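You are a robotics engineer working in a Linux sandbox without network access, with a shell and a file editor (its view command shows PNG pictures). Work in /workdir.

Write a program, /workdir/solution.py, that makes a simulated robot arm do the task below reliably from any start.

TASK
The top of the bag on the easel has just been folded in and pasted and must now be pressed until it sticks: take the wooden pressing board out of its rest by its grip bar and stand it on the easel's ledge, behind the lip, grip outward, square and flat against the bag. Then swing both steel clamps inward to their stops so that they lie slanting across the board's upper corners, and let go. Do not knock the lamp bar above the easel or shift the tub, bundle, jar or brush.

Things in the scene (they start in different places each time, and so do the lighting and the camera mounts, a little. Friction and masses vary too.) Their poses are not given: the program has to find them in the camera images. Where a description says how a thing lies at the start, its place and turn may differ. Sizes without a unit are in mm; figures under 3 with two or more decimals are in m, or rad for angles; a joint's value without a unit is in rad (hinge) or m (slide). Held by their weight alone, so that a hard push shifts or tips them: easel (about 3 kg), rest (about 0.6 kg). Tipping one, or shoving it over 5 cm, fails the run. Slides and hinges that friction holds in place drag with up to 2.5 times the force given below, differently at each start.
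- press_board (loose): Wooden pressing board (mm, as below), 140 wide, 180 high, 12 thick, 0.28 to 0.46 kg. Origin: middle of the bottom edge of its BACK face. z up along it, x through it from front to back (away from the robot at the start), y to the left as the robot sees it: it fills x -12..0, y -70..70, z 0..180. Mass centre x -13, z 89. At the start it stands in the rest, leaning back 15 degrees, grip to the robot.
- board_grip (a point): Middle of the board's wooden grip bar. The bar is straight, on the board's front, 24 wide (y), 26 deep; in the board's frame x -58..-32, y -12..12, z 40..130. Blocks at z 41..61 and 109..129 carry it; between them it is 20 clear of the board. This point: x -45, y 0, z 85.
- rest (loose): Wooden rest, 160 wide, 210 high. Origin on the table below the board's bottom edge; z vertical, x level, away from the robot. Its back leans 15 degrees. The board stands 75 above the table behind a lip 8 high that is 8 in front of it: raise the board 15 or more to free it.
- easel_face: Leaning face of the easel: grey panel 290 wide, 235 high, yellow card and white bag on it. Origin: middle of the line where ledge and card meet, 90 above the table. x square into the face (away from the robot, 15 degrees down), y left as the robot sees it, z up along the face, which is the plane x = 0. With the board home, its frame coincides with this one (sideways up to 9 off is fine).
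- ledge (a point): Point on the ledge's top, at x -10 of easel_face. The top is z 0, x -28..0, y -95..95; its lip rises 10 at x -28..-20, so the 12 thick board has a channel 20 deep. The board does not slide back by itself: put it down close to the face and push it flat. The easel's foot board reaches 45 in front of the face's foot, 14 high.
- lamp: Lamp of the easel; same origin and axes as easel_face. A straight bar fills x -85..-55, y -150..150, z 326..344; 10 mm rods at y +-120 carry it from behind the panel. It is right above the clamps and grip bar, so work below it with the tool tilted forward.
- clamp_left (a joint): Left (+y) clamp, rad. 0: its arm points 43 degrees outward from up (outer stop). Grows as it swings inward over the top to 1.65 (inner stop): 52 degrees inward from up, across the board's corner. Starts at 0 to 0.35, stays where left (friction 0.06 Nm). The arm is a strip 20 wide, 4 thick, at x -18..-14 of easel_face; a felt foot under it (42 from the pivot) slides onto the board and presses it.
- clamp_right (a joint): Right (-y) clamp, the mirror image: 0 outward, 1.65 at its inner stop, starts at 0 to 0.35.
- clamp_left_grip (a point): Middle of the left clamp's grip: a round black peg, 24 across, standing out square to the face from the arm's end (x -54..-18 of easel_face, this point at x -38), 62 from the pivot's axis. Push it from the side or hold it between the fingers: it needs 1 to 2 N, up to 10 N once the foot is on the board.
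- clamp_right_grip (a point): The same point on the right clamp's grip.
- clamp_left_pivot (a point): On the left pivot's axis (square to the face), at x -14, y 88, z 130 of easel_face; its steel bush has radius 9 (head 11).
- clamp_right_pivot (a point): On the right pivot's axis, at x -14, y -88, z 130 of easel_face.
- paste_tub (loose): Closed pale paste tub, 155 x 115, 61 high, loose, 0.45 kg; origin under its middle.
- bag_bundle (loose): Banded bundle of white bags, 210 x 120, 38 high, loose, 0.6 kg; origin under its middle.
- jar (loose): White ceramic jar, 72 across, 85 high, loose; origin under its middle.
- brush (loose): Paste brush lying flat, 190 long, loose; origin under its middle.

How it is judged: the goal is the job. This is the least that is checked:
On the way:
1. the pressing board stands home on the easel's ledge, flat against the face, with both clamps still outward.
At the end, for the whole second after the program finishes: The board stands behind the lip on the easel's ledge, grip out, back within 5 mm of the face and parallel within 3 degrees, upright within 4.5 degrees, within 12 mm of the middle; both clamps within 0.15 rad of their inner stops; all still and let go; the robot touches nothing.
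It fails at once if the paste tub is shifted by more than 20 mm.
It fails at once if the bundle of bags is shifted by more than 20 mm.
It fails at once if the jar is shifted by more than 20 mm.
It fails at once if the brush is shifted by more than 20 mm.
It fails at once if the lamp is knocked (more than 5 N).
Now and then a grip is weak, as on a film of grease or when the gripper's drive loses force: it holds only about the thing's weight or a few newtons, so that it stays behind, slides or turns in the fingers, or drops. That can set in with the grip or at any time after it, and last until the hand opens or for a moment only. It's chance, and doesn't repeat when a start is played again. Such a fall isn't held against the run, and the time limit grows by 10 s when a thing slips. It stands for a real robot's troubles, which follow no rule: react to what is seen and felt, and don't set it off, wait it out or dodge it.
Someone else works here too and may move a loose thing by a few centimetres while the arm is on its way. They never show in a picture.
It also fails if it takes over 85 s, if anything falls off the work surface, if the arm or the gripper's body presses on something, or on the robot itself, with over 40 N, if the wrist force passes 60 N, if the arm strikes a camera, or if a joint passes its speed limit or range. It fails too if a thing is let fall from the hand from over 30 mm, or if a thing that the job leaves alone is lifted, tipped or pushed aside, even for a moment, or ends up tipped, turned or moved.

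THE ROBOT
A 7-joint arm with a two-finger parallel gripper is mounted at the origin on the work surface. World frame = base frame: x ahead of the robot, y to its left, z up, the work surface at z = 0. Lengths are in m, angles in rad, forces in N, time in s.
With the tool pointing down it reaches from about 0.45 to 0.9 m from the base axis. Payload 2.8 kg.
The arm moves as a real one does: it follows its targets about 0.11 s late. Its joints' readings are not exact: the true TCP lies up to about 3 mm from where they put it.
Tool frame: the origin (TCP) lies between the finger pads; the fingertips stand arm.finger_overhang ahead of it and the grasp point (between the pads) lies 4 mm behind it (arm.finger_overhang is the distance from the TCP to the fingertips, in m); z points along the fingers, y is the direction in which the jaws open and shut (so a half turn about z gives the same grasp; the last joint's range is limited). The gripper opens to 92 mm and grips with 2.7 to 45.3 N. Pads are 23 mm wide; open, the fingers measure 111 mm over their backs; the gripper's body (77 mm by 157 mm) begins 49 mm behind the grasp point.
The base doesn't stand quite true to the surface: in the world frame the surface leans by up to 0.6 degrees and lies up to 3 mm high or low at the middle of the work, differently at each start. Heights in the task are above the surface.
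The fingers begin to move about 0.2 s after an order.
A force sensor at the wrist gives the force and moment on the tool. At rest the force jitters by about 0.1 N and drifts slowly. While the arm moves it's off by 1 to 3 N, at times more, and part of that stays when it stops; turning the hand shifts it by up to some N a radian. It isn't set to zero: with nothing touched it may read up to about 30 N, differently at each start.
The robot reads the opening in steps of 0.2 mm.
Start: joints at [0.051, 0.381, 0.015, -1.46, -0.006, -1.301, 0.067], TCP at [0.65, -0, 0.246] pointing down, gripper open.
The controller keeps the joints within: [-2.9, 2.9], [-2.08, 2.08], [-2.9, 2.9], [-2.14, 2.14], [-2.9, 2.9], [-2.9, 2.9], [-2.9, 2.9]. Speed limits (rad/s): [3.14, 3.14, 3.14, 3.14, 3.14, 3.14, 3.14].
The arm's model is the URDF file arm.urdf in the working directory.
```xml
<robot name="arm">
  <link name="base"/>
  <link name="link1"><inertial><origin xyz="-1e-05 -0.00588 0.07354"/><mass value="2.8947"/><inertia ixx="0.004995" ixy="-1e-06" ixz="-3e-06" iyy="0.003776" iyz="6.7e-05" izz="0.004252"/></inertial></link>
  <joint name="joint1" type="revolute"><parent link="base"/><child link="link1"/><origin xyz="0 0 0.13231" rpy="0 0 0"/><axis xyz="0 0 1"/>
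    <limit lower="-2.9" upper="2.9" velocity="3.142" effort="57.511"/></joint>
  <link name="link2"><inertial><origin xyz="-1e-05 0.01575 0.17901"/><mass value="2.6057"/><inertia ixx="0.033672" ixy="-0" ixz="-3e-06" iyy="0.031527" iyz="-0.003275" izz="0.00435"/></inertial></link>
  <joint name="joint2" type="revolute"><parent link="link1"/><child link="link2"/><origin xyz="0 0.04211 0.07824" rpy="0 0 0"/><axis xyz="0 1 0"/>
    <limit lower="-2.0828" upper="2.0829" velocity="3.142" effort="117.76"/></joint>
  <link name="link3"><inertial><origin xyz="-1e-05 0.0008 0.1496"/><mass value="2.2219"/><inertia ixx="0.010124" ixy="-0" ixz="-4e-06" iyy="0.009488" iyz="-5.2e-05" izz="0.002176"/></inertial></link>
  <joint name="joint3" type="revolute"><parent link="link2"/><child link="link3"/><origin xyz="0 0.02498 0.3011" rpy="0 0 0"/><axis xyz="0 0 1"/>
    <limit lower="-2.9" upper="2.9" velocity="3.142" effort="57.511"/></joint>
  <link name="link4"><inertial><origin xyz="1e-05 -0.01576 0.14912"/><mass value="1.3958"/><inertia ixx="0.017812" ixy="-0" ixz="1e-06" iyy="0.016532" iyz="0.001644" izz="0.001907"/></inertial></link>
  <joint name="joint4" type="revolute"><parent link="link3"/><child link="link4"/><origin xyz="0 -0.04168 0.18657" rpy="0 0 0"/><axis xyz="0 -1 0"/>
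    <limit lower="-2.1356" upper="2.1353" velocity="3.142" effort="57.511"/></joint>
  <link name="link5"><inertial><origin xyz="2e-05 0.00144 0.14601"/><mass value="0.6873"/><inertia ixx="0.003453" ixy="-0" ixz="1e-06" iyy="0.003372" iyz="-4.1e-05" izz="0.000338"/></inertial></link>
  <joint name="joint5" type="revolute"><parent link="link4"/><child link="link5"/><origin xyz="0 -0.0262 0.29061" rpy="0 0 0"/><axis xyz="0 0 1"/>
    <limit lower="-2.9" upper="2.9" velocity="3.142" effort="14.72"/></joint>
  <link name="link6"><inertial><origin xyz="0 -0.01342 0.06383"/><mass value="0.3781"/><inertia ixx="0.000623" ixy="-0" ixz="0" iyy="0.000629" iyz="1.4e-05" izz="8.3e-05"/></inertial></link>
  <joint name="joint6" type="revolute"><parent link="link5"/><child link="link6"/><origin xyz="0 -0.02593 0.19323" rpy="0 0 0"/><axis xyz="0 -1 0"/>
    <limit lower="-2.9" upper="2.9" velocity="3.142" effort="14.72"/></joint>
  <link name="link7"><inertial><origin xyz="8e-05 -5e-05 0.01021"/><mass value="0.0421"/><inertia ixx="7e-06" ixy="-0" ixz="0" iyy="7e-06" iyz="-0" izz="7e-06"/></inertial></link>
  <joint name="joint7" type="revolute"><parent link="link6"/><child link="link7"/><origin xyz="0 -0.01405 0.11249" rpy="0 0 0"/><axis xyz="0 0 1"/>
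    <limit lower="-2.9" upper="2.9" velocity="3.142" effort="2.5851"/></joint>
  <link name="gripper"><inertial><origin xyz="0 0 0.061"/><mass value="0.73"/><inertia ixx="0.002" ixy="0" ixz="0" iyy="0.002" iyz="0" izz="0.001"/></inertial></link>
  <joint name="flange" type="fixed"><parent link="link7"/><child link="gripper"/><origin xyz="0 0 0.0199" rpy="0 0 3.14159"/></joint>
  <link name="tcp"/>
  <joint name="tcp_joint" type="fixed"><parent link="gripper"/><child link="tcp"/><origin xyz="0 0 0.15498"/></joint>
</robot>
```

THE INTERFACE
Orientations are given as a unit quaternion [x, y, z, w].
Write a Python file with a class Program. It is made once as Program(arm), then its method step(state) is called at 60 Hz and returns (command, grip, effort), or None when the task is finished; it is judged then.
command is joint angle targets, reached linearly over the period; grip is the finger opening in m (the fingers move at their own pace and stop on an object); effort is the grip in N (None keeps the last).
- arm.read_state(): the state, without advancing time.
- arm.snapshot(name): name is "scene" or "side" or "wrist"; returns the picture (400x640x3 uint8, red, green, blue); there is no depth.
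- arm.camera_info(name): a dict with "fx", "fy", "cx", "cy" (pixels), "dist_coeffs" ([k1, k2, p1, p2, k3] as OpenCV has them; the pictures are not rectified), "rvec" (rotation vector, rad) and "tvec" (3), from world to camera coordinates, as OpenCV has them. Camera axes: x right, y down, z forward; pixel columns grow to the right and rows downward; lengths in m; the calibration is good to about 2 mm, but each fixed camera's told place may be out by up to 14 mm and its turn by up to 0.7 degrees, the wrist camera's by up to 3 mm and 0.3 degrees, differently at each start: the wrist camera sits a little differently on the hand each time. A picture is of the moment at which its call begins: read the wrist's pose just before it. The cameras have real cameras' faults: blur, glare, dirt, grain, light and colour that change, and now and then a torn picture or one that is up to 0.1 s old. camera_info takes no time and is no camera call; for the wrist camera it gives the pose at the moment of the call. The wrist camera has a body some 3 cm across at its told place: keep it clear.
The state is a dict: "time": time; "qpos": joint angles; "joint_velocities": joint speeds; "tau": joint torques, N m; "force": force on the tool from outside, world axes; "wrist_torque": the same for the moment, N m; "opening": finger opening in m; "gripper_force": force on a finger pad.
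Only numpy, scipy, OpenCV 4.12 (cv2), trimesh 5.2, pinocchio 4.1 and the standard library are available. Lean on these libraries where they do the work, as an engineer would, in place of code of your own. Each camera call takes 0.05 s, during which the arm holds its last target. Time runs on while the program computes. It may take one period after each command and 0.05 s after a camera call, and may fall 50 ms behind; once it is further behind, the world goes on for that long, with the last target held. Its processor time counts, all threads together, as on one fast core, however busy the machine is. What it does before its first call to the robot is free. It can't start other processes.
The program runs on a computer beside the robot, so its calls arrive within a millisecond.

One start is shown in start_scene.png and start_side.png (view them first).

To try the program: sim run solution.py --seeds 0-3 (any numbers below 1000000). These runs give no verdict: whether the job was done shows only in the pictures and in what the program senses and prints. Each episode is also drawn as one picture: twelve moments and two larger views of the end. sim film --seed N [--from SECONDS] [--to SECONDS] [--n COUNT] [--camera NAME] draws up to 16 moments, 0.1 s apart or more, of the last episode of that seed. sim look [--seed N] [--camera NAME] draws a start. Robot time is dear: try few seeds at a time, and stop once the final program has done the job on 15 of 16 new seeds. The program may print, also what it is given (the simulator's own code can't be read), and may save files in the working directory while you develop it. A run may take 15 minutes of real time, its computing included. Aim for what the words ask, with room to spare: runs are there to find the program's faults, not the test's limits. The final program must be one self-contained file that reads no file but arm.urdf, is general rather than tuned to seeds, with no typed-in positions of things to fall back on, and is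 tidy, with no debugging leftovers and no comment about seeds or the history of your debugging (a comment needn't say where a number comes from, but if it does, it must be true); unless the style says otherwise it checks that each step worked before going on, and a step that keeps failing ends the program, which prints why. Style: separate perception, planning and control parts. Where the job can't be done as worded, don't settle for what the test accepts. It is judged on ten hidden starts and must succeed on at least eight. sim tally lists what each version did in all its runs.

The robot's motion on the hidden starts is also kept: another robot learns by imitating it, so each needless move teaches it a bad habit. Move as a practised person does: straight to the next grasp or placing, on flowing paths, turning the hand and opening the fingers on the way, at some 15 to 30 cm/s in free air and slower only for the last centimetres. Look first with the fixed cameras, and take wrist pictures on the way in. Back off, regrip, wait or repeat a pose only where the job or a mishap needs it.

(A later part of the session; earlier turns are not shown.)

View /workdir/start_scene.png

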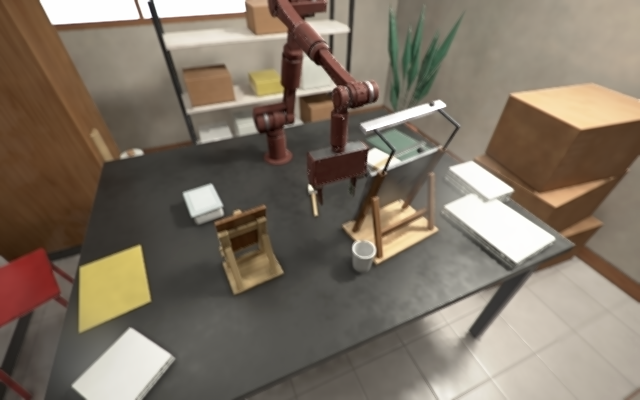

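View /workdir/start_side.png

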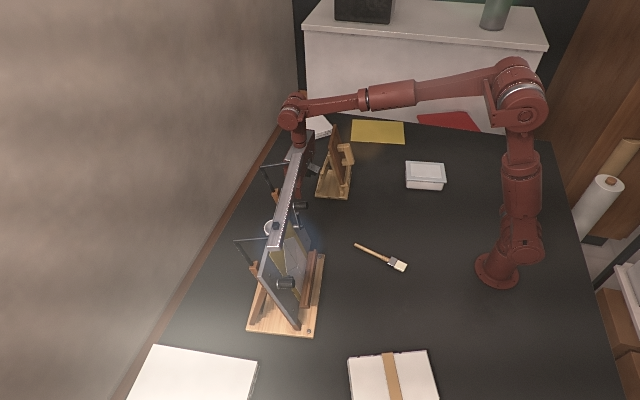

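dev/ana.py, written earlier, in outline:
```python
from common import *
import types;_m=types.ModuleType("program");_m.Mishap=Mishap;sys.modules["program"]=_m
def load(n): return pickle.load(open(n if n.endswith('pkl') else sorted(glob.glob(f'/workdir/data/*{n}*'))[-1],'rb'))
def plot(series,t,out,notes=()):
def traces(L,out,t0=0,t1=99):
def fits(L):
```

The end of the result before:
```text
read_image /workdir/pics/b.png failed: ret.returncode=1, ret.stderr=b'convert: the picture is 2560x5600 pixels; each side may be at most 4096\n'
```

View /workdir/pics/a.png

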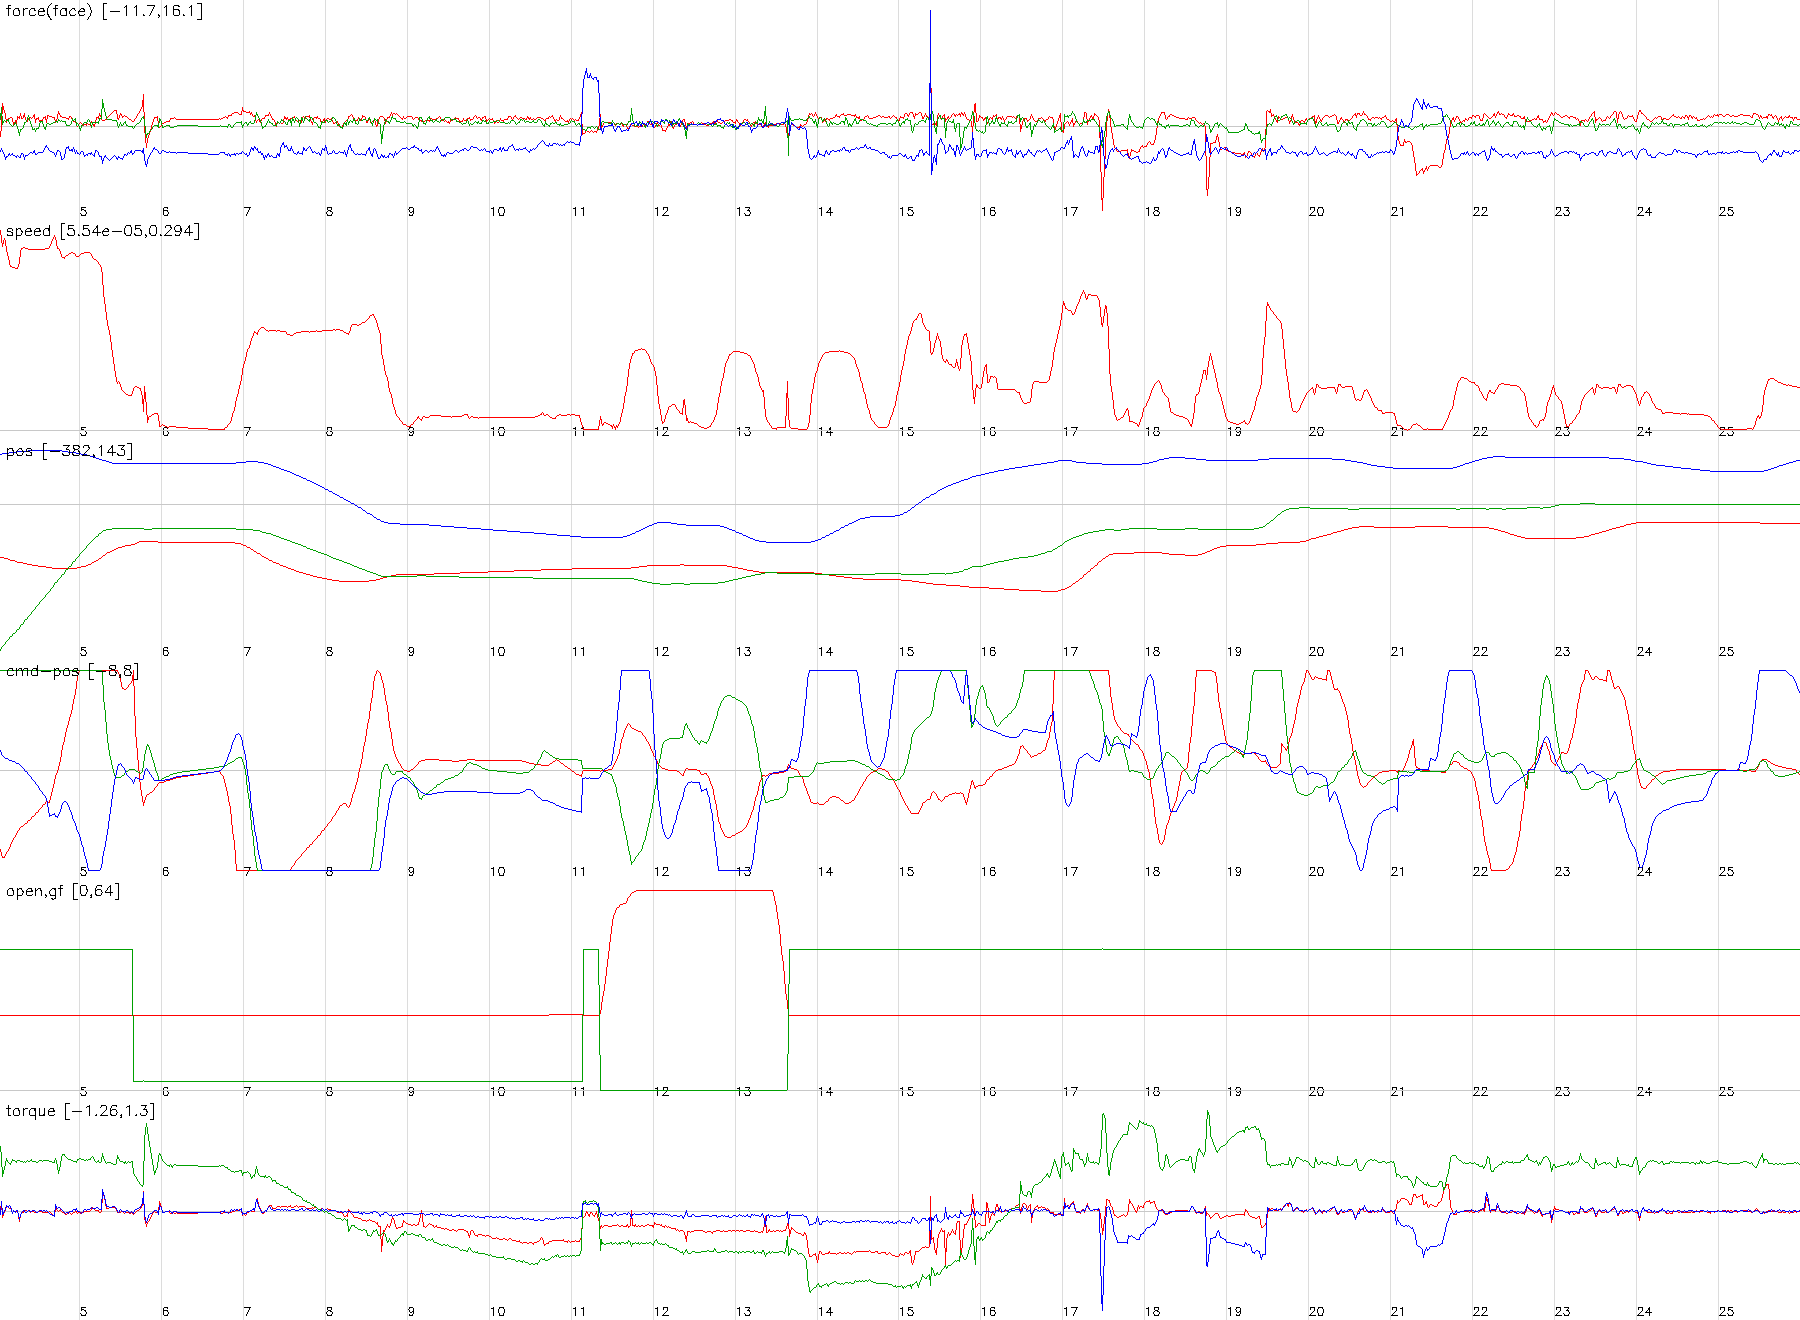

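```bash
cd /workdir; sim film --seed 8 --from 5.4 --to 22.5 --n 16 --camera scene; cd dev; python3 - <<'E'
from ana import *
L=load('3563.59');sheet(L,'/workdir/pics/b.png',[12,15,21,22,26,28,31,34,35,36,42,48])
E
```

View /workdir/pics/b.png

View /workdir/dev/pics/part_0_8.png

```text
picture: /workdir/pics/part_3_8.png
```

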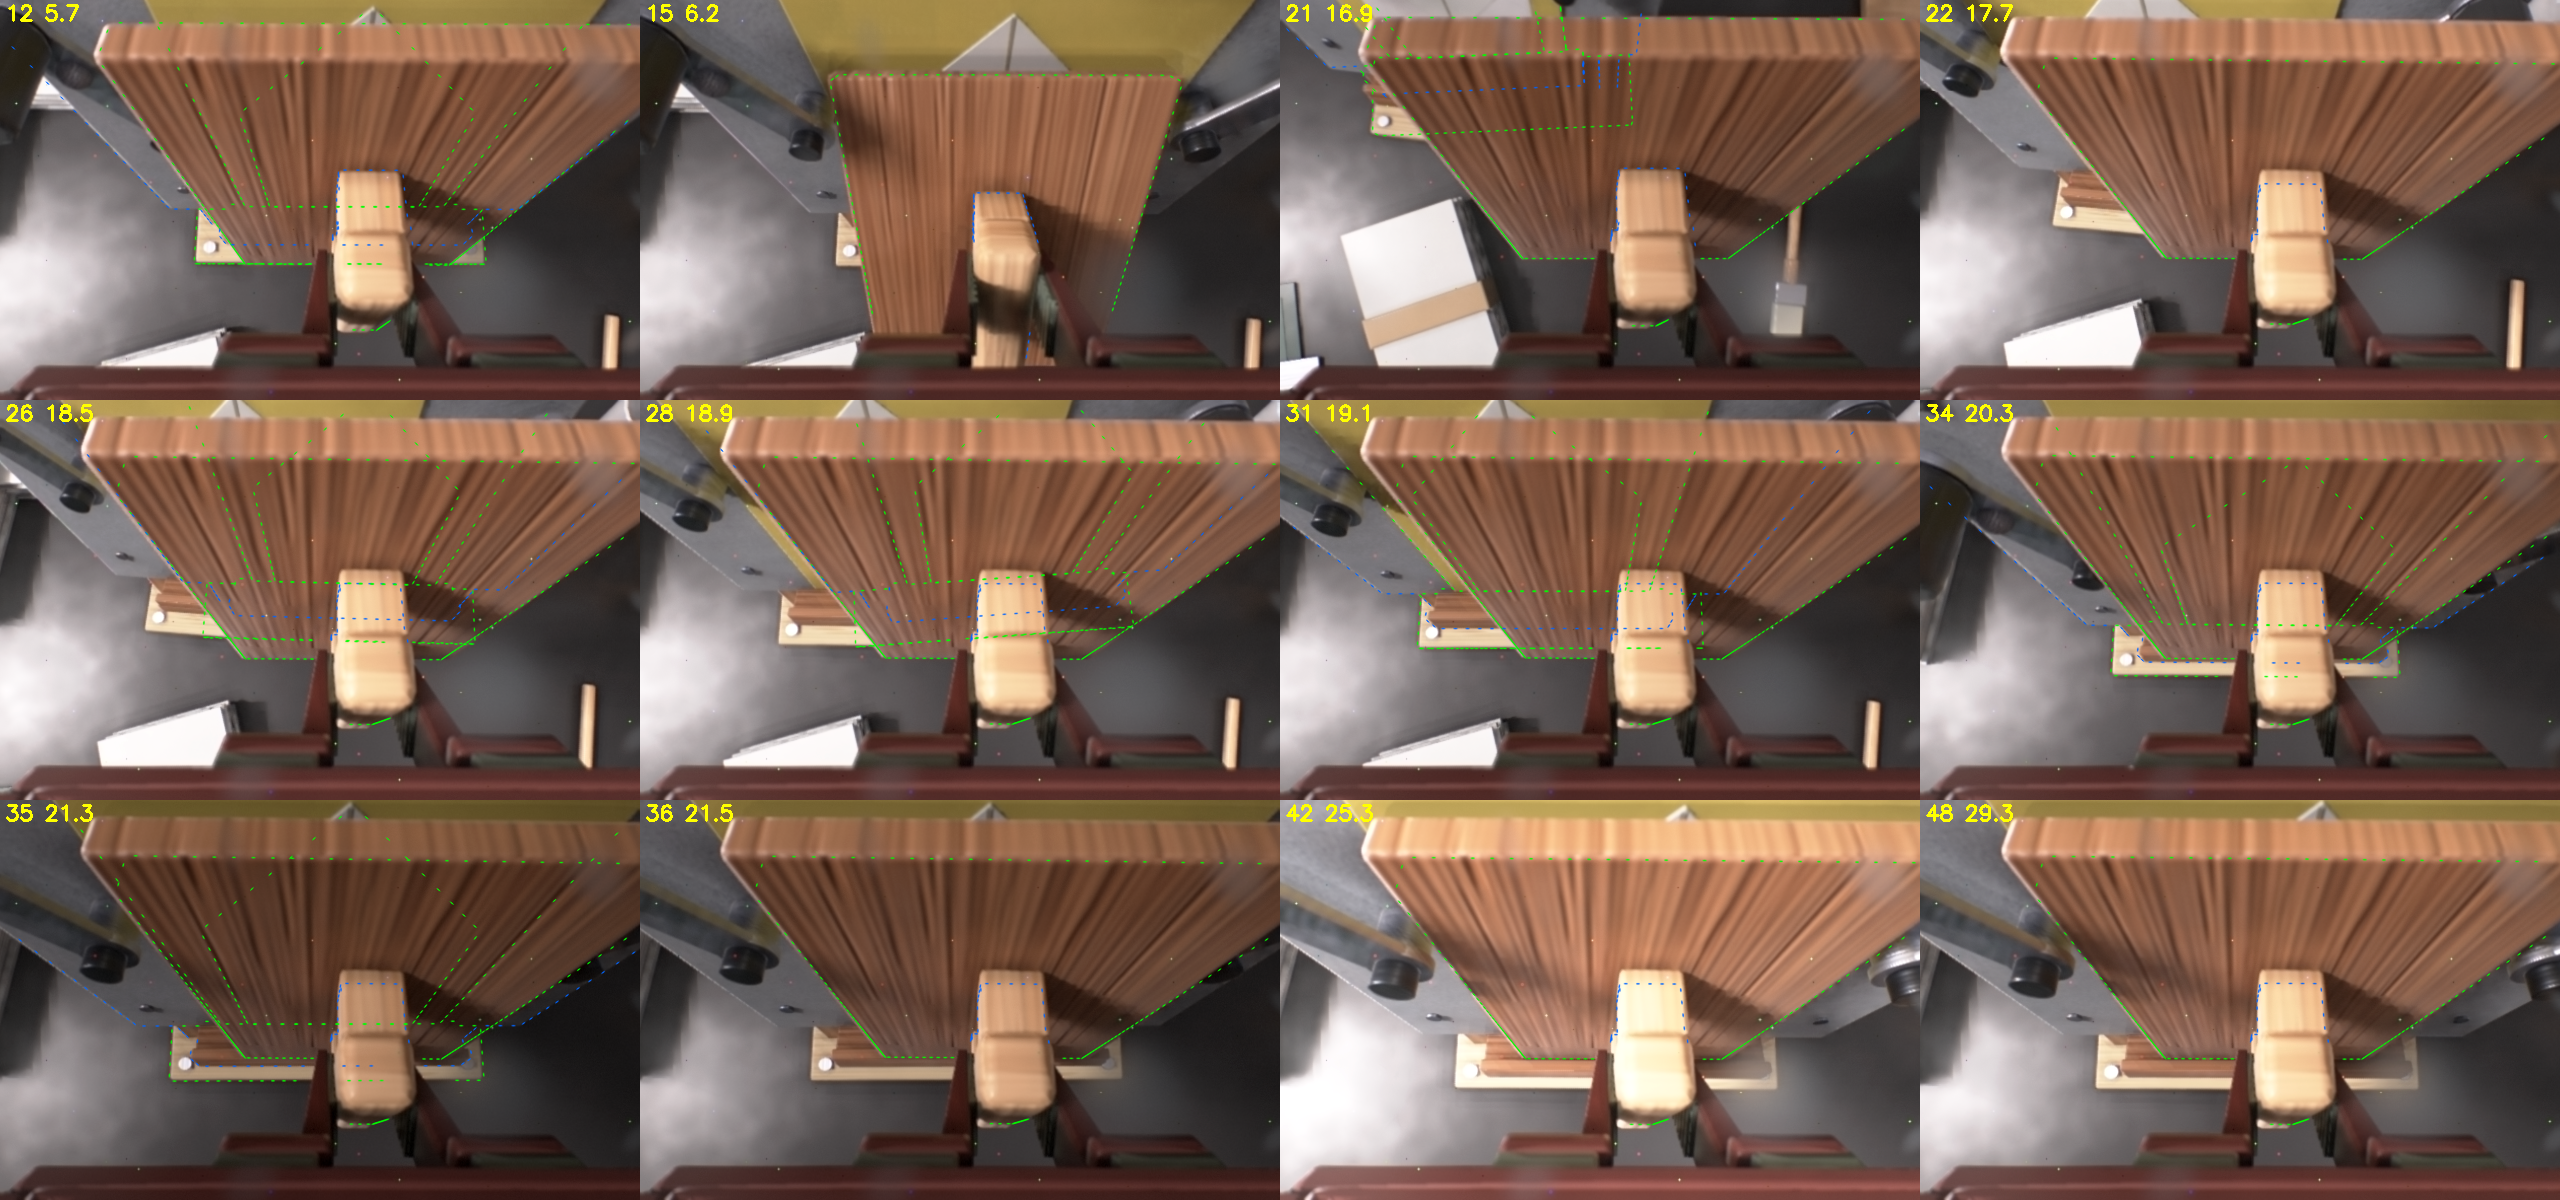

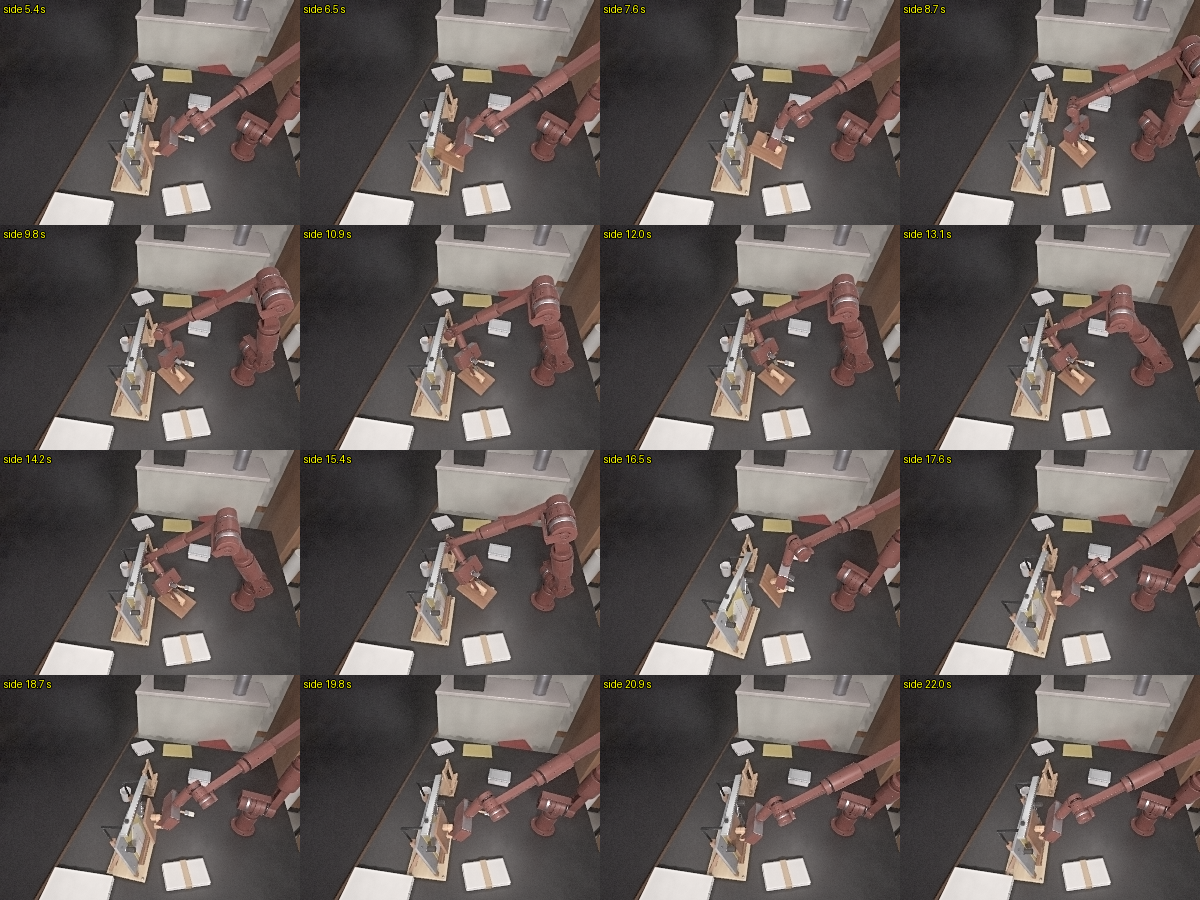

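```bash
cd /workdir/dev; cat offline.py; cat spots.py; python3 - <<'E'
from ana import *
L=load('3563.59')
E=frame((.5441,.2572,.002),yaw=6.9*DEG)
for st,c in L['ticks'][::12]:
    if 8<st['time']<17.6:
        q=st['qpos'];pin.forwardKinematics(K.model,K.data,q);P=[K.data.oMi[i].translation.copy() for i in (4,5,6,7)];T=K.tool(q)
        print('%.1f'%st['time'],np.round(q,2)*57,'tcp',apply(inverse(E),T[:3,3])*1e3,'wr',apply(inverse(E),T[:3,3]-.287*T[:3,2])*1e3,'j6',apply(inverse(E),P[2])*1e3,'j5',apply(inverse(E),P[1])*1e3,'%.0f'%(1e3*clearances(T[None],hand_balls(.024),placed(EASEL,E))[0]))
E
```

```text
from common import *
# kinematic dry run of the planned paths for the saved layouts
L=[(563,-233,10,621,221,1),(545,-235,11,570,225,15),(583,255,10,604,-216,9),(554,244,-8,570,-161,1),(601,-225,1,600,131,-10),(552,-232,9,608,228,2),(589,-265,0,624,104,11),(552,243,7,632,-179,2),(654,-162,-8,548,151,16),(642,-194,-9,694,158,-8),(654,162,8,548,-151,-16),(545,240,-10,690,-160,10)]
K=Kinematics()
for l in L:
    E=frame((l[0]*MM,l[1]*MM,0),l[2]*DEG);R=frame((l[3]*MM,l[4]*MM,0),l[5]*DEG);F=E@FACE_ON_EASEL;B=R@BOARD_ON_REST
    st=dict(qpos=kin.Q0,time=0,opening=.092,force=np.zeros(3));r=Robot(K,st)
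    eb=placed(EASEL,E)+placed(clamp_boxes(1,.17)+clamp_boxes(-1,.17),F);hold=inverse(GRASP)
    def run(name,balls,boxes,sl=slice(None)):
        Q=[];T=[];err=0;t0=r.time
        while r.remaining>0:
            q=r.command(r.time)[0];r.observe(dict(st,qpos=q,time=r.time+TICK));Q.append(q);T.append(r.tool);err=max(err,np.linalg.norm(r.tool[:3,3]-r.target(r.clock)[:3]))
        Q=np.array(Q);c=clearances(np.array(T),balls,boxes)*1000
        print('  %-8s %.1fs q4 %.2f q3 %.2f qd %.2f err %.1f room %.0f clear'%(name,r.time-t0,Q[:,3].min(),Q[:,2].min(),np.abs(np.diff(Q,axis=0)).max()*60,err*1000,elbow_room(np.array(T)).min()*1000),np.array([x.min() for x in np.array_split(c,8)]).round(), 'zmax %.0f'%(1000*np.array(T)[:,2,3].max()))
    print(l);bx=eb+placed(REST+RESTING_BOARD,R);t=time.time()
    r.follow(plan_approach(r.goal,B@GRASP,bx),.26);t=time.time()-t;run('app%d'%(t*1e3),hand_balls(.092),bx)
    r.go([B@GRASP],.12);r.go([B@shift(z=28)@GRASP],.12);run('grasp',hand_balls(.06),eb)
    bx=eb+placed(REST,R);t=time.time();r.follow(plan_carry(B@shift(z=28),hold,F,bx),.26);t=time.time()-t;run('carry%d'%(t*1e3),held_balls(hold),bx)
    r.go([F@GRASP],.06);run('set',hand_balls(.024),eb)
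    for s in(1,-1):
        p=ClampPlan(F,s);e=moved(r.goal,y=6*(s<0),axes=F);r.go([e,withdrawn(e,F)] if s<0 else [withdrawn(e,F)],.11);r.go([p.behind(0,p.CLEAR)],.2,.25);r.go([p.behind(0)],.11,.2);r.go(p.arc(-.13,1.45),.11,.2);r.go(p.arc(1.45,1.67),.022,.3)
        run('cl %d %d'%(p.tilt/DEG+.5,round(p.skew/DEG)),hand_balls(.06),placed([LAMP],E))
from replay import *
ims=[]
for k,f in enumerate(sorted(glob.glob('/workdir/data/start*'))):
    D=pickle.load(open(f,'rb'));V=vis({'pics':[(c,D['st'],*D[c]) for c in('scene','side')]});t=time.time();C=V.clutter();B=V.stands()+C
    hold=inverse(GRIP_ON_BOARD@tool_at(0,0,0,0));tool=frame((.47,V.easel.pose[1,3]/2,0))@tool_at(0,0,130,np.pi/2)
    s=choose_table_spot(tool,hold,B);print(k,len(C),None if s is None else (show(s@GRIP_ON_BOARD)[:2],round(np.degrees(np.arctan2(s[1,2],s[0,2])))),'%.2f'%(time.time()-t))
    p=V.overview[0];o=p.rgb[...,::-1].astype('u1').copy()
    for b,c in [(b,(0,0,255)) for b in C[1:]]+([] if s is None else [(b,(0,255,0)) for b in placed(BOARD[:1],s)]):
        P=apply(b.pose,grid((-1,1),(-1,1),(-1,1))*b.half);P[:,2]=0;cv2.polylines(o,[cv2.convexHull(p.project(P)[0].astype(np.int32))],True,c)
    ims.append(o[100:,200:560])
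mont(ims,6,'/workdir/pics/b.png')
8.0 [  50.2    2.3  -20.5 -115.7   -0.6  -59.3   43.9] tcp [-155.4  -68.7  180.4] wr [-168.   -67.9  467.1] j6 [-173.4  -55.   467.2] j5 [-340.9  -95.   558.6] 118
8.2 [  45.6    4.   -20.5 -116.3    4.6  -60.4   41.6] tcp [-167.8  -85.7  160.1] wr [-157.5  -96.1  446.8] j6 [-161.3  -82.6  447.8] j5 [-326.8 -106.7  547.9] 118
8.4 [  40.5    6.8  -20.5 -116.8    9.7  -61.    38.8] tcp [-175.1 -102.5  136.9] wr [-145.9 -127.4  421.3] j6 [-147.7 -113.6  423.1] j5 [-308.3 -119.9  533.5] 108
8.6 [  35.3   10.8  -20.5 -116.8   14.8  -61.    34.8] tcp [-177.8 -118.8  109.2] wr [-132.1 -158.1  389.8] j6 [-131.8 -144.2  392.1] j5 [-283.5 -132.5  514. ] 94
8.8 [  33.1   14.2  -20.5 -116.3   17.1  -60.4   32.5] tcp [-170.8 -125.7   91.2] wr [-119.5 -170.9  370. ] j6 [-118.2 -157.1  372.3] j5 [-263.9 -136.4  500.3] 75
9.1 [  33.1   14.8  -20.5 -115.7   17.7  -60.4   31.9] tcp [-168.1 -125.2   88.8] wr [-115.9 -171.3  367.3] j6 [-114.5 -157.5  369.6] j5 [-259.4 -135.8  498.3] 72
9.3 [  31.9   16.   -20.5 -115.1   18.8  -61.6   30.2] tcp [-168.  -124.7   86.7] wr [-109.  -175.3  363. ] j6 [-107.2 -161.6  365.5] j5 [-250.8 -137.2  495. ] 69
9.5 [  30.2   18.2  -20.5 -114.    21.1  -63.8   27.9] tcp [-167.3 -126.2   82.9] wr [ -97.  -185.   354.9] j6 [ -94.5 -171.4  357.5] j5 [-235.6 -141.7  488.7] 63
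9.7 [  29.1   19.9  -20.5 -112.3   22.8  -66.7   25.7] tcp [-166.5 -127.4   79.3] wr [ -84.9 -194.3  346.2] j6 [ -81.7 -180.9  349. ] j5 [-220.3 -146.2  481.7] 58
9.9 [  27.4   22.2  -20.5 -111.1   24.5  -69.    23.4] tcp [-165.8 -128.6   75.7] wr [ -73.1 -203.2  336.8] j6 [ -69.3 -190.   339.7] j5 [-205.2 -150.8  473.9] 53
10.1 [  26.2   24.5  -20.5 -109.4   26.2  -71.8   21.1] tcp [-165.1 -128.7   72.2] wr [ -61.6 -211.5  326.7] j6 [ -57.3 -198.4  329.6] j5 [-190.4 -155.1  465.3] 49
10.3 [  25.1   26.8  -21.1 -108.3   27.4  -74.1   19.4] tcp [-164.4 -129.1   68.6] wr [ -50.3 -219.6  315.9] j6 [ -45.5 -206.7  318.8] j5 [-175.8 -159.6  456. ] 45
10.5 [  23.9   28.5  -21.1 -106.6   28.5  -77.    17.7] tcp [-163.7 -129.5   65. ] wr [ -39.4 -227.3  304.5] j6 [ -34.1 -214.6  307.4] j5 [-161.5 -164.   446. ] 41
10.7 [  22.8   30.2  -21.1 -106.    29.6  -78.1   17.1] tcp [-163.1 -131.3   61.6] wr [ -32.6 -234.1  295.6] j6 [ -27.  -221.5  298.5] j5 [-152.  -168.3  438.3] 39
10.9 [  22.8   30.8  -21.1 -106.    29.6  -78.1   16.5] tcp [-163.2 -130.8   57.8] wr [ -31.5 -234.2  290.8] j6 [ -25.9 -221.7  293.6] j5 [-149.6 -168.   434.4] 38
11.1 [  22.8   31.4  -21.1 -106.    29.6  -77.5   16. ] tcp [-162.3 -130.7   53.4] wr [ -31.  -234.   286.8] j6 [ -25.3 -221.4  289.6] j5 [-147.9 -167.5  431.3] 36
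11.3 [  22.8   31.4  -21.1 -106.    30.2  -77.5   16. ] tcp [-162.1 -130.6   52. ] wr [ -30.7 -234.   285.2] j6 [ -25.  -221.5  288. ] j5 [-147.1 -167.4  429.9] 35
11.5 [  22.8   31.4  -21.1 -106.    30.2  -77.5   16. ] tcp [-162.  -130.4   51.6] wr [ -30.7 -233.7  284.9] j6 [ -25.  -221.2  287.7] j5 [-147.1 -167.1  429.7] 35
11.7 [  22.8   31.4  -21.1 -105.5   29.6  -78.7   16. ] tcp [-159.5 -131.1   57.3] wr [ -27.  -234.4  290. ] j6 [ -21.4 -221.8  292.8] j5 [-145.5 -167.8  433.1] 35
11.9 [  21.7   30.8  -21.1 -103.2   28.5  -80.9   17.1] tcp [-148.6 -140.1   75.5] wr [ -16.9 -243.5  308.5] j6 [ -11.4 -230.9  311.5] j5 [-141.4 -175.5  445.7] 35
12.1 [  20.5   31.9  -21.1 -100.9   29.1  -84.9   16.5] tcp [-142.6 -146.1   87.3] wr [  -0.8 -255.3  311.7] j6 [   4.9 -242.8  314.6] j5 [-127.  -184.   445.5] 34
12.3 [ 18.2  37.1 -21.1 -97.5  31.4 -92.3  14.2] tcp [-144.1 -144.8   82. ] wr [  23.3 -271.4  277.7] j6 [  29.8 -259.2  280.6] j5 [ -95.3 -194.5  415.4] 23
12.5 [ 17.7  38.8 -21.1 -96.3  31.9 -94.6  13.7] tcp [-144.8 -144.6   80. ] wr [  30.1 -276.4  265.5] j6 [  36.8 -264.4  268.3] j5 [ -85.8 -197.9  404.5] 20
12.8 [ 17.7  39.3 -21.1 -96.3  32.5 -94.6  13.7] tcp [-144.8 -143.2   79.3] wr [  30.5 -275.3  264.2] j6 [  37.2 -263.3  267. ] j5 [ -85.2 -197.   403.4] 19
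13.0 [ 18.8  39.3 -21.1 -98.   32.5 -93.5  13.1] tcp [-153.5 -135.6   68. ] wr [  23.  -266.6  252.6] j6 [  29.7 -254.6  255.3] j5 [ -89.1 -189.8  395.6] 21
13.2 [ 19.9  39.9 -21.1 -99.8  33.6 -91.2  12.5] tcp [-166.6 -125.7   52.2] wr [  11.5 -255.2  236.2] j6 [  18.3 -243.1  238.7] j5 [ -95.  -180.1  384.3] 26
13.4 [  21.1   40.5  -20.5 -100.9   34.2  -90.1   12.5] tcp [-174.7 -116.7   42.4] wr [   4.3 -245.9  225.7] j6 [  11.1 -233.9  228.2] j5 [ -98.7 -172.3  377. ] 24
13.6 [  21.1   40.5  -20.5 -101.5   34.2  -89.5   12.5] tcp [-175.3 -117.2   41.5] wr [   3.8 -246.   225.1] j6 [  10.5 -233.9  227.6] j5 [ -99.  -172.3  376.6] 25
13.8 [  20.5   40.5  -20.5 -101.5   33.6  -89.5   12.5] tcp [-175.7 -118.9   41.4] wr [   3.6 -247.1  225.1] j6 [  10.4 -235.1  227.5] j5 [ -99.1 -173.2  376.5] 26
14.0 [  20.5   39.9  -20.5 -101.5   33.6  -90.1   13.1] tcp [-176.5 -120.    48.7] wr [   3.4 -247.6  232.2] j6 [  10.1 -235.5  234.7] j5 [-101.3 -174.   382.4] 28
14.2 [  20.5   37.6  -20.5 -101.5   33.1  -92.3   14.2] tcp [-177.  -120.1   71. ] wr [   2.5 -248.8  254.2] j6 [   9.1 -236.7  256.9] j5 [-108.1 -176.3  400.6] 33
14.4 [  20.5   35.3  -20.5 -100.9   32.5  -94.    15.4] tcp [-176.  -120.1   93.9] wr [   3.  -249.1  277.5] j6 [   9.3 -236.9  280.5] j5 [-114.3 -177.9  419.2] 42
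14.6 [  20.5   33.6  -20.5 -100.3   31.9  -95.2   16.5] tcp [-175.5 -119.6  109.6] wr [   3.4 -248.4  293.4] j6 [   9.5 -236.2  296.6] j5 [-118.5 -178.2  431.8] 50
14.9 [  21.1   33.6  -20.5 -100.3   31.9  -95.2   16.5] tcp [-175.8 -118.8  111.5] wr [   3.6 -247.2  295.1] j6 [   9.6 -234.9  298.3] j5 [-119.  -177.3  433. ] 51
15.1 [  21.1   32.5  -20.5 -100.3   31.4  -96.3   17.1] tcp [-175.  -119.7  121.4] wr [   4.  -247.5  305.8] j6 [   9.9 -235.2  309.1] j5 [-121.6 -178.1  441.2] 54
15.3 [ 22.2  29.1 -21.1 -99.8  29.6 -96.9  19.4] tcp [-172.5 -120.6  150.9] wr [   1.1 -238.7  346.6] j6 [   6.3 -226.2  350.1] j5 [-136.2 -173.5  472.3] 59
15.5 [ 25.1  23.4 -21.1 -99.8  25.7 -94.6  21.7] tcp [-170.4 -118.7  178.1] wr [ -11.1 -214.8  396.6] j6 [  -7.3 -201.7  400.1] j5 [-163.1 -159.   509.4] 32
15.7 [  29.1   18.2  -21.1 -100.9   21.1  -90.6   23.9] tcp [-168.5 -116.   198.8] wr [ -32.5 -186.4  441.5] j6 [ -30.4 -172.9  444.7] j5 [-197.  -143.4  541.6] 12
15.9 [  35.9   11.4  -21.1 -103.2   14.8  -84.4   26.8] tcp [-167.4  -99.8  217.9] wr [ -69.3 -139.5  484.7] j6 [ -69.7 -125.7  487.3] j5 [-245.6 -120.4  571.3] 47
16.1 [  41.6    6.3  -21.1 -106.     8.5  -78.7   29.6] tcp [-167.5  -92.2  228.7] wr [-106.5 -110.7  508.5] j6 [-108.9  -97.   510.3] j5 [-288.  -111.3  586.1] 84
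16.3 [  48.4    0.6  -21.7 -109.4    2.3  -72.4   33.1] tcp [-167.9  -82.7  237.8] wr [-148.2  -85.5  524.1] j6 [-152.7  -72.2  524.9] j5 [-331.4 -108.2  593.9] 82
16.5 [  57.    -4.6  -24.5 -113.4   -5.7  -66.7   38.2] tcp [-169.6  -75.   245.2] wr [-191.9  -67.8  531.3] j6 [-198.5  -55.4  530.8] j5 [-373.  -114.5  594.5] 92
16.7 [  68.4   -9.7  -28.5 -117.4  -15.4  -61.6   46.2] tcp [-169.  -67.  252.] wr [-234.3  -56.1  531.3] j6 [-243.1  -45.3  529.2] j5 [-408.2 -130.7  588. ] 109
17.0 [  84.4  -14.8  -34.8 -120.8  -28.5  -58.1   57. ] tcp [-164.8  -44.9  259.5] wr [-271.4  -37.5  525.9] j6 [-282.2  -29.5  521.7] j5 [-427.7 -147.4  575.9] 127
17.2 [  91.2  -11.4  -40.5 -120.3  -31.4  -53.    59.9] tcp [-144.8  -20.3  250.4] wr [-266.6  -17.1  510.2] j6 [-277.7   -9.9  505.3] j5 [-418.5 -129.2  568.4] 117
17.4 [  88.4   -2.9  -43.3 -117.4  -25.1  -46.7   53. ] tcp [-110.1   -7.8  237.8] wr [-233.4   -4.   496.9] j6 [-243.6    4.5  492.4] j5 [-396.5  -90.5  567.2] 87
17.6 [  83.8    4.6  -43.3 -114.   -17.1  -42.2   45. ] tcp [-78.4  -0.9 225.9] wr [-201.6    3.1  485.1] j6 [-210.7   13.   481. ] j5 [-372.3  -59.   563. ] 64
```

```bash
cd /workdir/dev; ls -la ../data/run* | wc -l; cat replay.py; cat > hold.py <<'E'
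from ana import *
def models():
    yield 'plain',BOARD
    yield 'cap',[box((-12,0),(-70,70),(0,179.7),BROWN),box((-12,0),(-70,70),(179.7,180),PALE)]+BOARD[1:]
    yield 'cap2',[box((-12,0),(-70,70),(0,179.7),BROWN),box((-12,0),(-70,70),(179.7,180),PALE),box((-58,-32),(-12,12),(129.7,130),YELLOW),box((-58,-32),(-12,12),(40,129.7),PALE)]+BOARD[2:]
M={n:Model(placed(b,inverse(GRIP_ON_BOARD)),.005) for n,b in models()}
R={n:[] for n in M}
for f in sorted(glob.glob('/workdir/data/run*'))[-16:]:
    L=load(f)
    if 'face' not in L: continue
    stands=placed(EASEL,L['face']@inverse(FACE_ON_EASEL))
    ks=[k for k,(c,st,i,im) in enumerate(L['pics']) if c=='wrist' and st['gripper_force']>40 and abs(st['opening']-.024)<.002]
    if not ks: continue
    out={n:[] for n in M}
    for k in ks[:8]:
        c,st,i,im=L['pics'][k];p=pic_of(st,i,im);g=p.tool@inverse(GRASP)@GRIP_ON_BOARD
        for n,m in M.items():
            r=[locate(m,g@shift(z=dz),p,spread_of(2,2,2,.7,2,.7),stands) for dz in(0,-11,11)]
            out[n].append([x.support for x in r]+[twist_of(inverse(g)@r[0].pose)[2]*10])
    for n in M:
        a=np.array(out[n]);R[n]+=out[n];print(f[-11:-4],'%-6s'%n,(a[:,0]*100).round(),((a[:,0]-a[:,1:3].max(1))*100).round(),'dz %.1f'%(100*np.median(a[:,3])))
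for n in M:
    a=np.array(R[n]);print(n,np.percentile(a[:,0]*100,[5,25,50]),np.percentile((a[:,0]-a[:,1:3].max(1))*100,[5,25,50]))
E
python3 hold.py
```

```text
16
from ana import *
def getpic(L,k): return pic_of(*L['pics'][k][1:])
class FakeArm:
    def __init__(s,L): s.L=L;s.k=0
    def read_state(s): return s.L['pics'][s.k][1]
    def camera_info(s,c): return s.L['pics'][s.k][2]
    def snapshot(s,c): s.k+=1;return s.L['pics'][s.k-1][3]
def vis(L):
    V=Vision(FakeArm(L),K);V.survey();return V
import common
_l=common.locate;last=[]
def loc(*a,**k):
    f=_l(*a,**k);last.append('%.2f/%d'%(f.support,f.count));return f
common.locate=loc
def pop():
    s=' '.join(last);last.clear();return s
if __name__=='__main__':
  for n in sys.argv[1:]:
    L=load(n);V=vis(L);pop();hold=None;print(n);was=False
    for k,(cam,st,_,_) in enumerate(L['pics']):
        if cam!='wrist':continue
        p=getpic(L,k);t=time.time();held=st['gripper_force']>15;was|=held;x=''
        if k>2 and not was:V.see_resting_board(p);print(k,'rest',show(V.rest.pose),V.rest.agreeing,pop());continue
        if held:
            h=V.see_held_board(p,inverse(GRASP) if hold is None else hold);hold=hold if h is None else h;x=pop()
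        elif was and abs(st['opening']-.06)<.003 and st['time']>10:V.clamps[1]=1.65
        f=V.see_easel(p,p.tool@hold if held else V.face if was else None);s=pop()
        if was and not held and f is not None:
            b=V.see_board_near(p,f);x=(None if b is None else show(inverse(f)@b),pop(),clamp_angle(p,f,1),clamp_angle(p,f,-1))
        print(k,'%.1f'%st['time'],show(V.easel.pose),V.easel.agreeing,s,'|',x,'%dms'%((time.time()-t)*1e3))
1987.68 plain  [88. 92. 88. 88. 90. 89. 88. 91.] [ 4.  8.  2.  4.  6.  8. 12.  7.] dz -0.5
1987.68 cap    [84. 86. 85. 87. 84. 85. 81. 85.] [11. 13.  8. 13.  4. 10. 11. 13.] dz -0.4
1987.68 cap2   [79. 83. 80. 83. 80. 82. 76. 81.] [ 8. 12. 10. 13. 10. 14. 15. 10.] dz -0.3
1993.43 plain  [92. 56. 42. 50. 41. 49.] [ 13.  -3. -23. -17. -16. -25.] dz -1.2
1993.43 cap    [88. 42. 35. 42. 31. 40.] [ 10. -18. -12. -11. -16. -12.] dz -1.5
1993.43 cap2   [80. 34. 32. 40. 29. 39.] [ 15. -14. -12. -13. -14. -11.] dz -1.7
2423.48 plain  [86. 82. 88. 89. 85. 90.] [10.  4. 14. 21.  5. 10.] dz 0.4
2423.48 cap    [87. 85. 84. 85. 86. 88.] [18.  7. 13. 19. 16. 15.] dz 0.8
2423.48 cap2   [80. 79. 78. 78. 82. 80.] [17. 12. 15. 18. 18. 12.] dz 0.8
2425.08 plain  [87. 90. 85. 86. 83. 80.] [ 5. 13.  1.  0.  3. -1.] dz -0.8
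2425.08 cap    [87. 86. 81. 91. 80. 78.] [15. 13.  7. 19.  6.  1.] dz -0.1
2425.08 cap2   [81. 79. 80. 83. 68. 73.] [17. 15. 15. 13.  0.  4.] dz 0.1
2425.62 plain  [93. 91. 94. 91. 90. 88.] [ 9. 11.  5. 10. 13.  5.] dz -0.4
2425.62 cap    [91. 90. 91. 95. 89. 85.] [12. 10. 14. 21. 13.  4.] dz -0.1
2425.62 cap2   [80. 80. 81. 82. 79. 75.] [ 7. 10. 10. 15. 12.  7.] dz -0.1
2425.82 plain  [89. 85. 87. 89. 83. 81.] [13. 10. 16. 22. 18. 19.] dz -0.8
2425.82 cap    [87. 87. 88. 86. 85. 81.] [ 8. 14. 16. 12.  9.  8.] dz -0.1
2425.82 cap2   [80. 78. 75. 80. 76. 74.] [16. 14. 11. 18. 13. 12.] dz -0.0
2437.31 plain  [85.] [13.] dz -0.1
2437.31 cap    [83.] [9.] dz 0.2
2437.31 cap2   [77.] [11.] dz 0.3
2443.57 plain  [90. 87. 89. 87. 90. 81.] [ 8.  3.  1.  4. 14.  2.] dz -0.4
2443.57 cap    [90. 91. 91. 88. 89. 85.] [15. 10. 19. 13. 16. 13.] dz -0.1
2443.57 cap2   [85. 85. 84. 80. 82. 80.] [13. 17. 16. 13. 15. 14.] dz -0.1
3075.79 plain  [91. 90. 87. 87. 91. 90. 93. 84.] [15. 13. 15.  4. 12.  3.  8.  9.] dz -2.3
3075.79 cap    [86. 89. 85. 89. 92. 93. 93. 92.] [-2.  1. 12. 18. 21. 19. 13.  5.] dz -2.0
3075.79 cap2   [83. 80. 80. 80. 83. 84. 84. 81.] [17. 14. 17.  9. 18. 17. 13. 12.] dz -1.7
3077.09 plain  [92. 88. 88. 86. 91. 88. 88. 88.] [ 5.  1. -2.  4. 14. -0. 11.  0.] dz 0.8
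3077.09 cap    [92. 91. 85. 92. 88. 90. 91. 87.] [13.  9. 10. 20. 11.  9.  9.  5.] dz 1.1
3077.09 cap2   [81. 80. 75. 84. 79. 81. 78. 78.] [11.  8.  7. 19. 11. 12.  8.  9.] dz 1.1
3080.59 plain  [88. 90. 85. 80. 88. 70. 74. 84.] [13. 13. 14. 18. 21. 11. 17. 11.] dz -1.0
3080.59 cap    [88. 84. 82. 85. 82. 76. 72. 87.] [13. 11. 12. 17.  8.  5.  7. 13.] dz -0.5
3080.59 cap2   [77. 79. 81. 78. 73. 68. 66. 79.] [14. 16. 20. 24.  9. 12. 10. 16.] dz -0.2
3229.84 plain  [86. 84. 88. 46. 33. 40. 87. 80.] [11.  4.  5. 13. -6. -1.  6.  1.] dz 0.9
3229.84 cap    [85. 86. 85. 25. 27. 28. 86. 83.] [ 12.   9.  10. -25. -13. -33.   2.   7.] dz 1.4
3229.84 cap2   [81. 79. 76. 45. 37. 33. 90. 81.] [ 14.  10.  11.  -1.  -4. -24.  12.  15.] dz 1.8
3262.28 plain  [84. 87. 47. 49. 47. 51. 58. 52.] [ 2.  1. 19. 11. 16. 14. 27. 21.] dz -0.1
3262.28 cap    [80. 83. 45. 50. 47. 52. 52. 47.] [ 5. 12.  6. -1. -0.  4.  3. -6.] dz 0.3
3262.28 cap2   [77. 78. 46. 51. 45. 49. 52. 51.] [ 6.  7.  2.  1. -4.  2.  5. -0.] dz 0.1
3459.72 plain  [80. 86. 84. 84. 80. 92. 83. 89.] [ 6. 14. 14. 12.  7. 25. 13. 14.] dz -1.3
3459.72 cap    [83. 84. 83. 76. 77. 82. 80. 80.] [ 8.  7.  6.  8.  6.  8. 11.  1.] dz -0.9
3459.72 cap2   [74. 76. 78. 72. 76. 79. 74. 74.] [ 9. 12. 11. 11. 15. 18.  8.  7.] dz -1.0
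3510.96 plain  [90. 88. 55. 54. 52. 49. 59. 55.] [ 8.  4. -1. -2. -7. -1. -0. -2.] dz 0.1
3510.96 cap    [90. 91. 53. 54. 52. 50. 49. 44.] [ 15.  17.  -3.   1.  -4.  -3.  -6. -10.] dz 0.6
3510.96 cap2   [83. 83. 52. 53. 50. 50. 45. 42.] [ 13.  10.  -1.  -3.  -2.   2.  -7. -14.] dz 0.5
3563.59 plain  [87. 83. 90. 82. 78. 89. 87. 90.] [ 5.  5.  6.  3. -5. 11. 19. 18.] dz -0.7
3563.59 cap    [88. 85. 90. 84. 75. 91. 90. 83.] [10. 13. 13. 10.  0. 14. 16. 10.] dz -0.5
3563.59 cap2   [80. 80. 80. 77. 71. 83. 84. 77.] [16. 16. 11.  6.  3. 18. 17. 11.] dz -0.5
plain [47.  80.5 86.6] [-5.4  2.6  7.7]
cap [40.8 80.1 84.9] [-12.    4.5   9.6]
cap2 [39.2 73.8 78.9] [-11.7   7.   11.5]
```

```bash
cd /workdir/dev; cat > hold.py <<'E'
from ana import *
cap=[box((-12,0),(-70,70),(0,179.7),BROWN),box((-12,0),(-70,70),(179.7,180),PALE)]
def models():
    yield 'plain',BOARD
    yield 'cap',cap+BOARD[1:]
    yield 'cap2',cap+[box((-58,-32),(-12,12),(129.7,130),YELLOW),box((-58,-32),(-12,12),(40,129.7),PALE)]+BOARD[2:]
M={n:Model(placed(b,inverse(GRIP_ON_BOARD)),.005) for n,b in models()}
def crisp(m,pose,p,others):
    e=Edges(m,pose,p,others);s=e.strength(2).max(1);J=e.jacobian(pose);w=e.weight*np.minimum(np.abs(J[:,2])/np.abs(J[:,2]).max()*3,1)
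    return np.average(s/(s+HALF_STRENGTH),weights=w),np.average(s/(s+.1),weights=w)
R={n:[] for n in M}
for f in sorted(glob.glob('/workdir/data/run*'))[-16:]:
    L=load(f)
    if 'face' not in L or any(x in f for x in('1993.43','3229.84','3262.28','3510.96')): continue
    stands=placed(EASEL,L['face']@inverse(FACE_ON_EASEL))
    ks=[k for k,(c,st,i,im) in enumerate(L['pics']) if c=='wrist' and st['gripper_force']>40 and abs(st['opening']-.024)<.002]
    for k in ks[:22]:
        c,st,i,im=L['pics'][k];p=pic_of(st,i,im);g=p.tool@inverse(GRASP)@GRIP_ON_BOARD
        for n,m in M.items():
            r=[locate(m,g@shift(z=dz),p,spread_of(2,2,2,.7,2,.7),stands) for dz in(0,-11,11)]
            R[n].append([(x.support,*crisp(m,x.pose,p,stands)) for x in r])
np.set_printoptions(precision=0)
for n in M:
    a=np.array(R[n])*100
    for j in range(3):print(n,j,len(a),np.percentile(a[:,0,j],[0,5,25,50]),np.percentile(a[:,0,j]-a[:,1,j],[0,2,5,25,50]),np.percentile(a[:,0,j]-a[:,2,j],[0,2,5,25,50]))
E
python3 hold.py
```

```text
plain 0 101 [70. 80. 84. 87.] [-5. -3. -1.  3.  8.] [ 1.  7. 10. 14. 17.]
plain 1 101 [47. 51. 57. 62.] [-5. -2. -1. 10. 18.] [ 0. 15. 21. 31. 36.]
plain 2 101 [27. 30. 33. 38.] [-6. -3.  0.  9. 15.] [-0. 11. 14. 20. 24.]
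cap 0 101 [72. 77. 83. 86.] [-2.  5.  7. 16. 21.] [-1.  1.  2.  8. 11.]
cap 1 101 [47. 48. 53. 58.] [-2. -1.  3. 10. 18.] [-6. -2. -1.  3.  6.]
cap 2 101 [25. 27. 30. 33.] [-2. -1.  2.  6. 12.] [-10.  -7.  -6.   1.   3.]
cap2 0 101 [66. 71. 76. 79.] [ 0.  3.  5. 11. 15.] [ 2.  3.  4. 10. 13.]
cap2 1 101 [43. 45. 49. 54.] [ 3.  5.  8. 13. 18.] [ 0.  3.  4.  7. 10.]
cap2 2 101 [23. 24. 28. 31.] [ 3.  3.  5.  9. 13.] [-3. -1. -0.  4.  6.]
```

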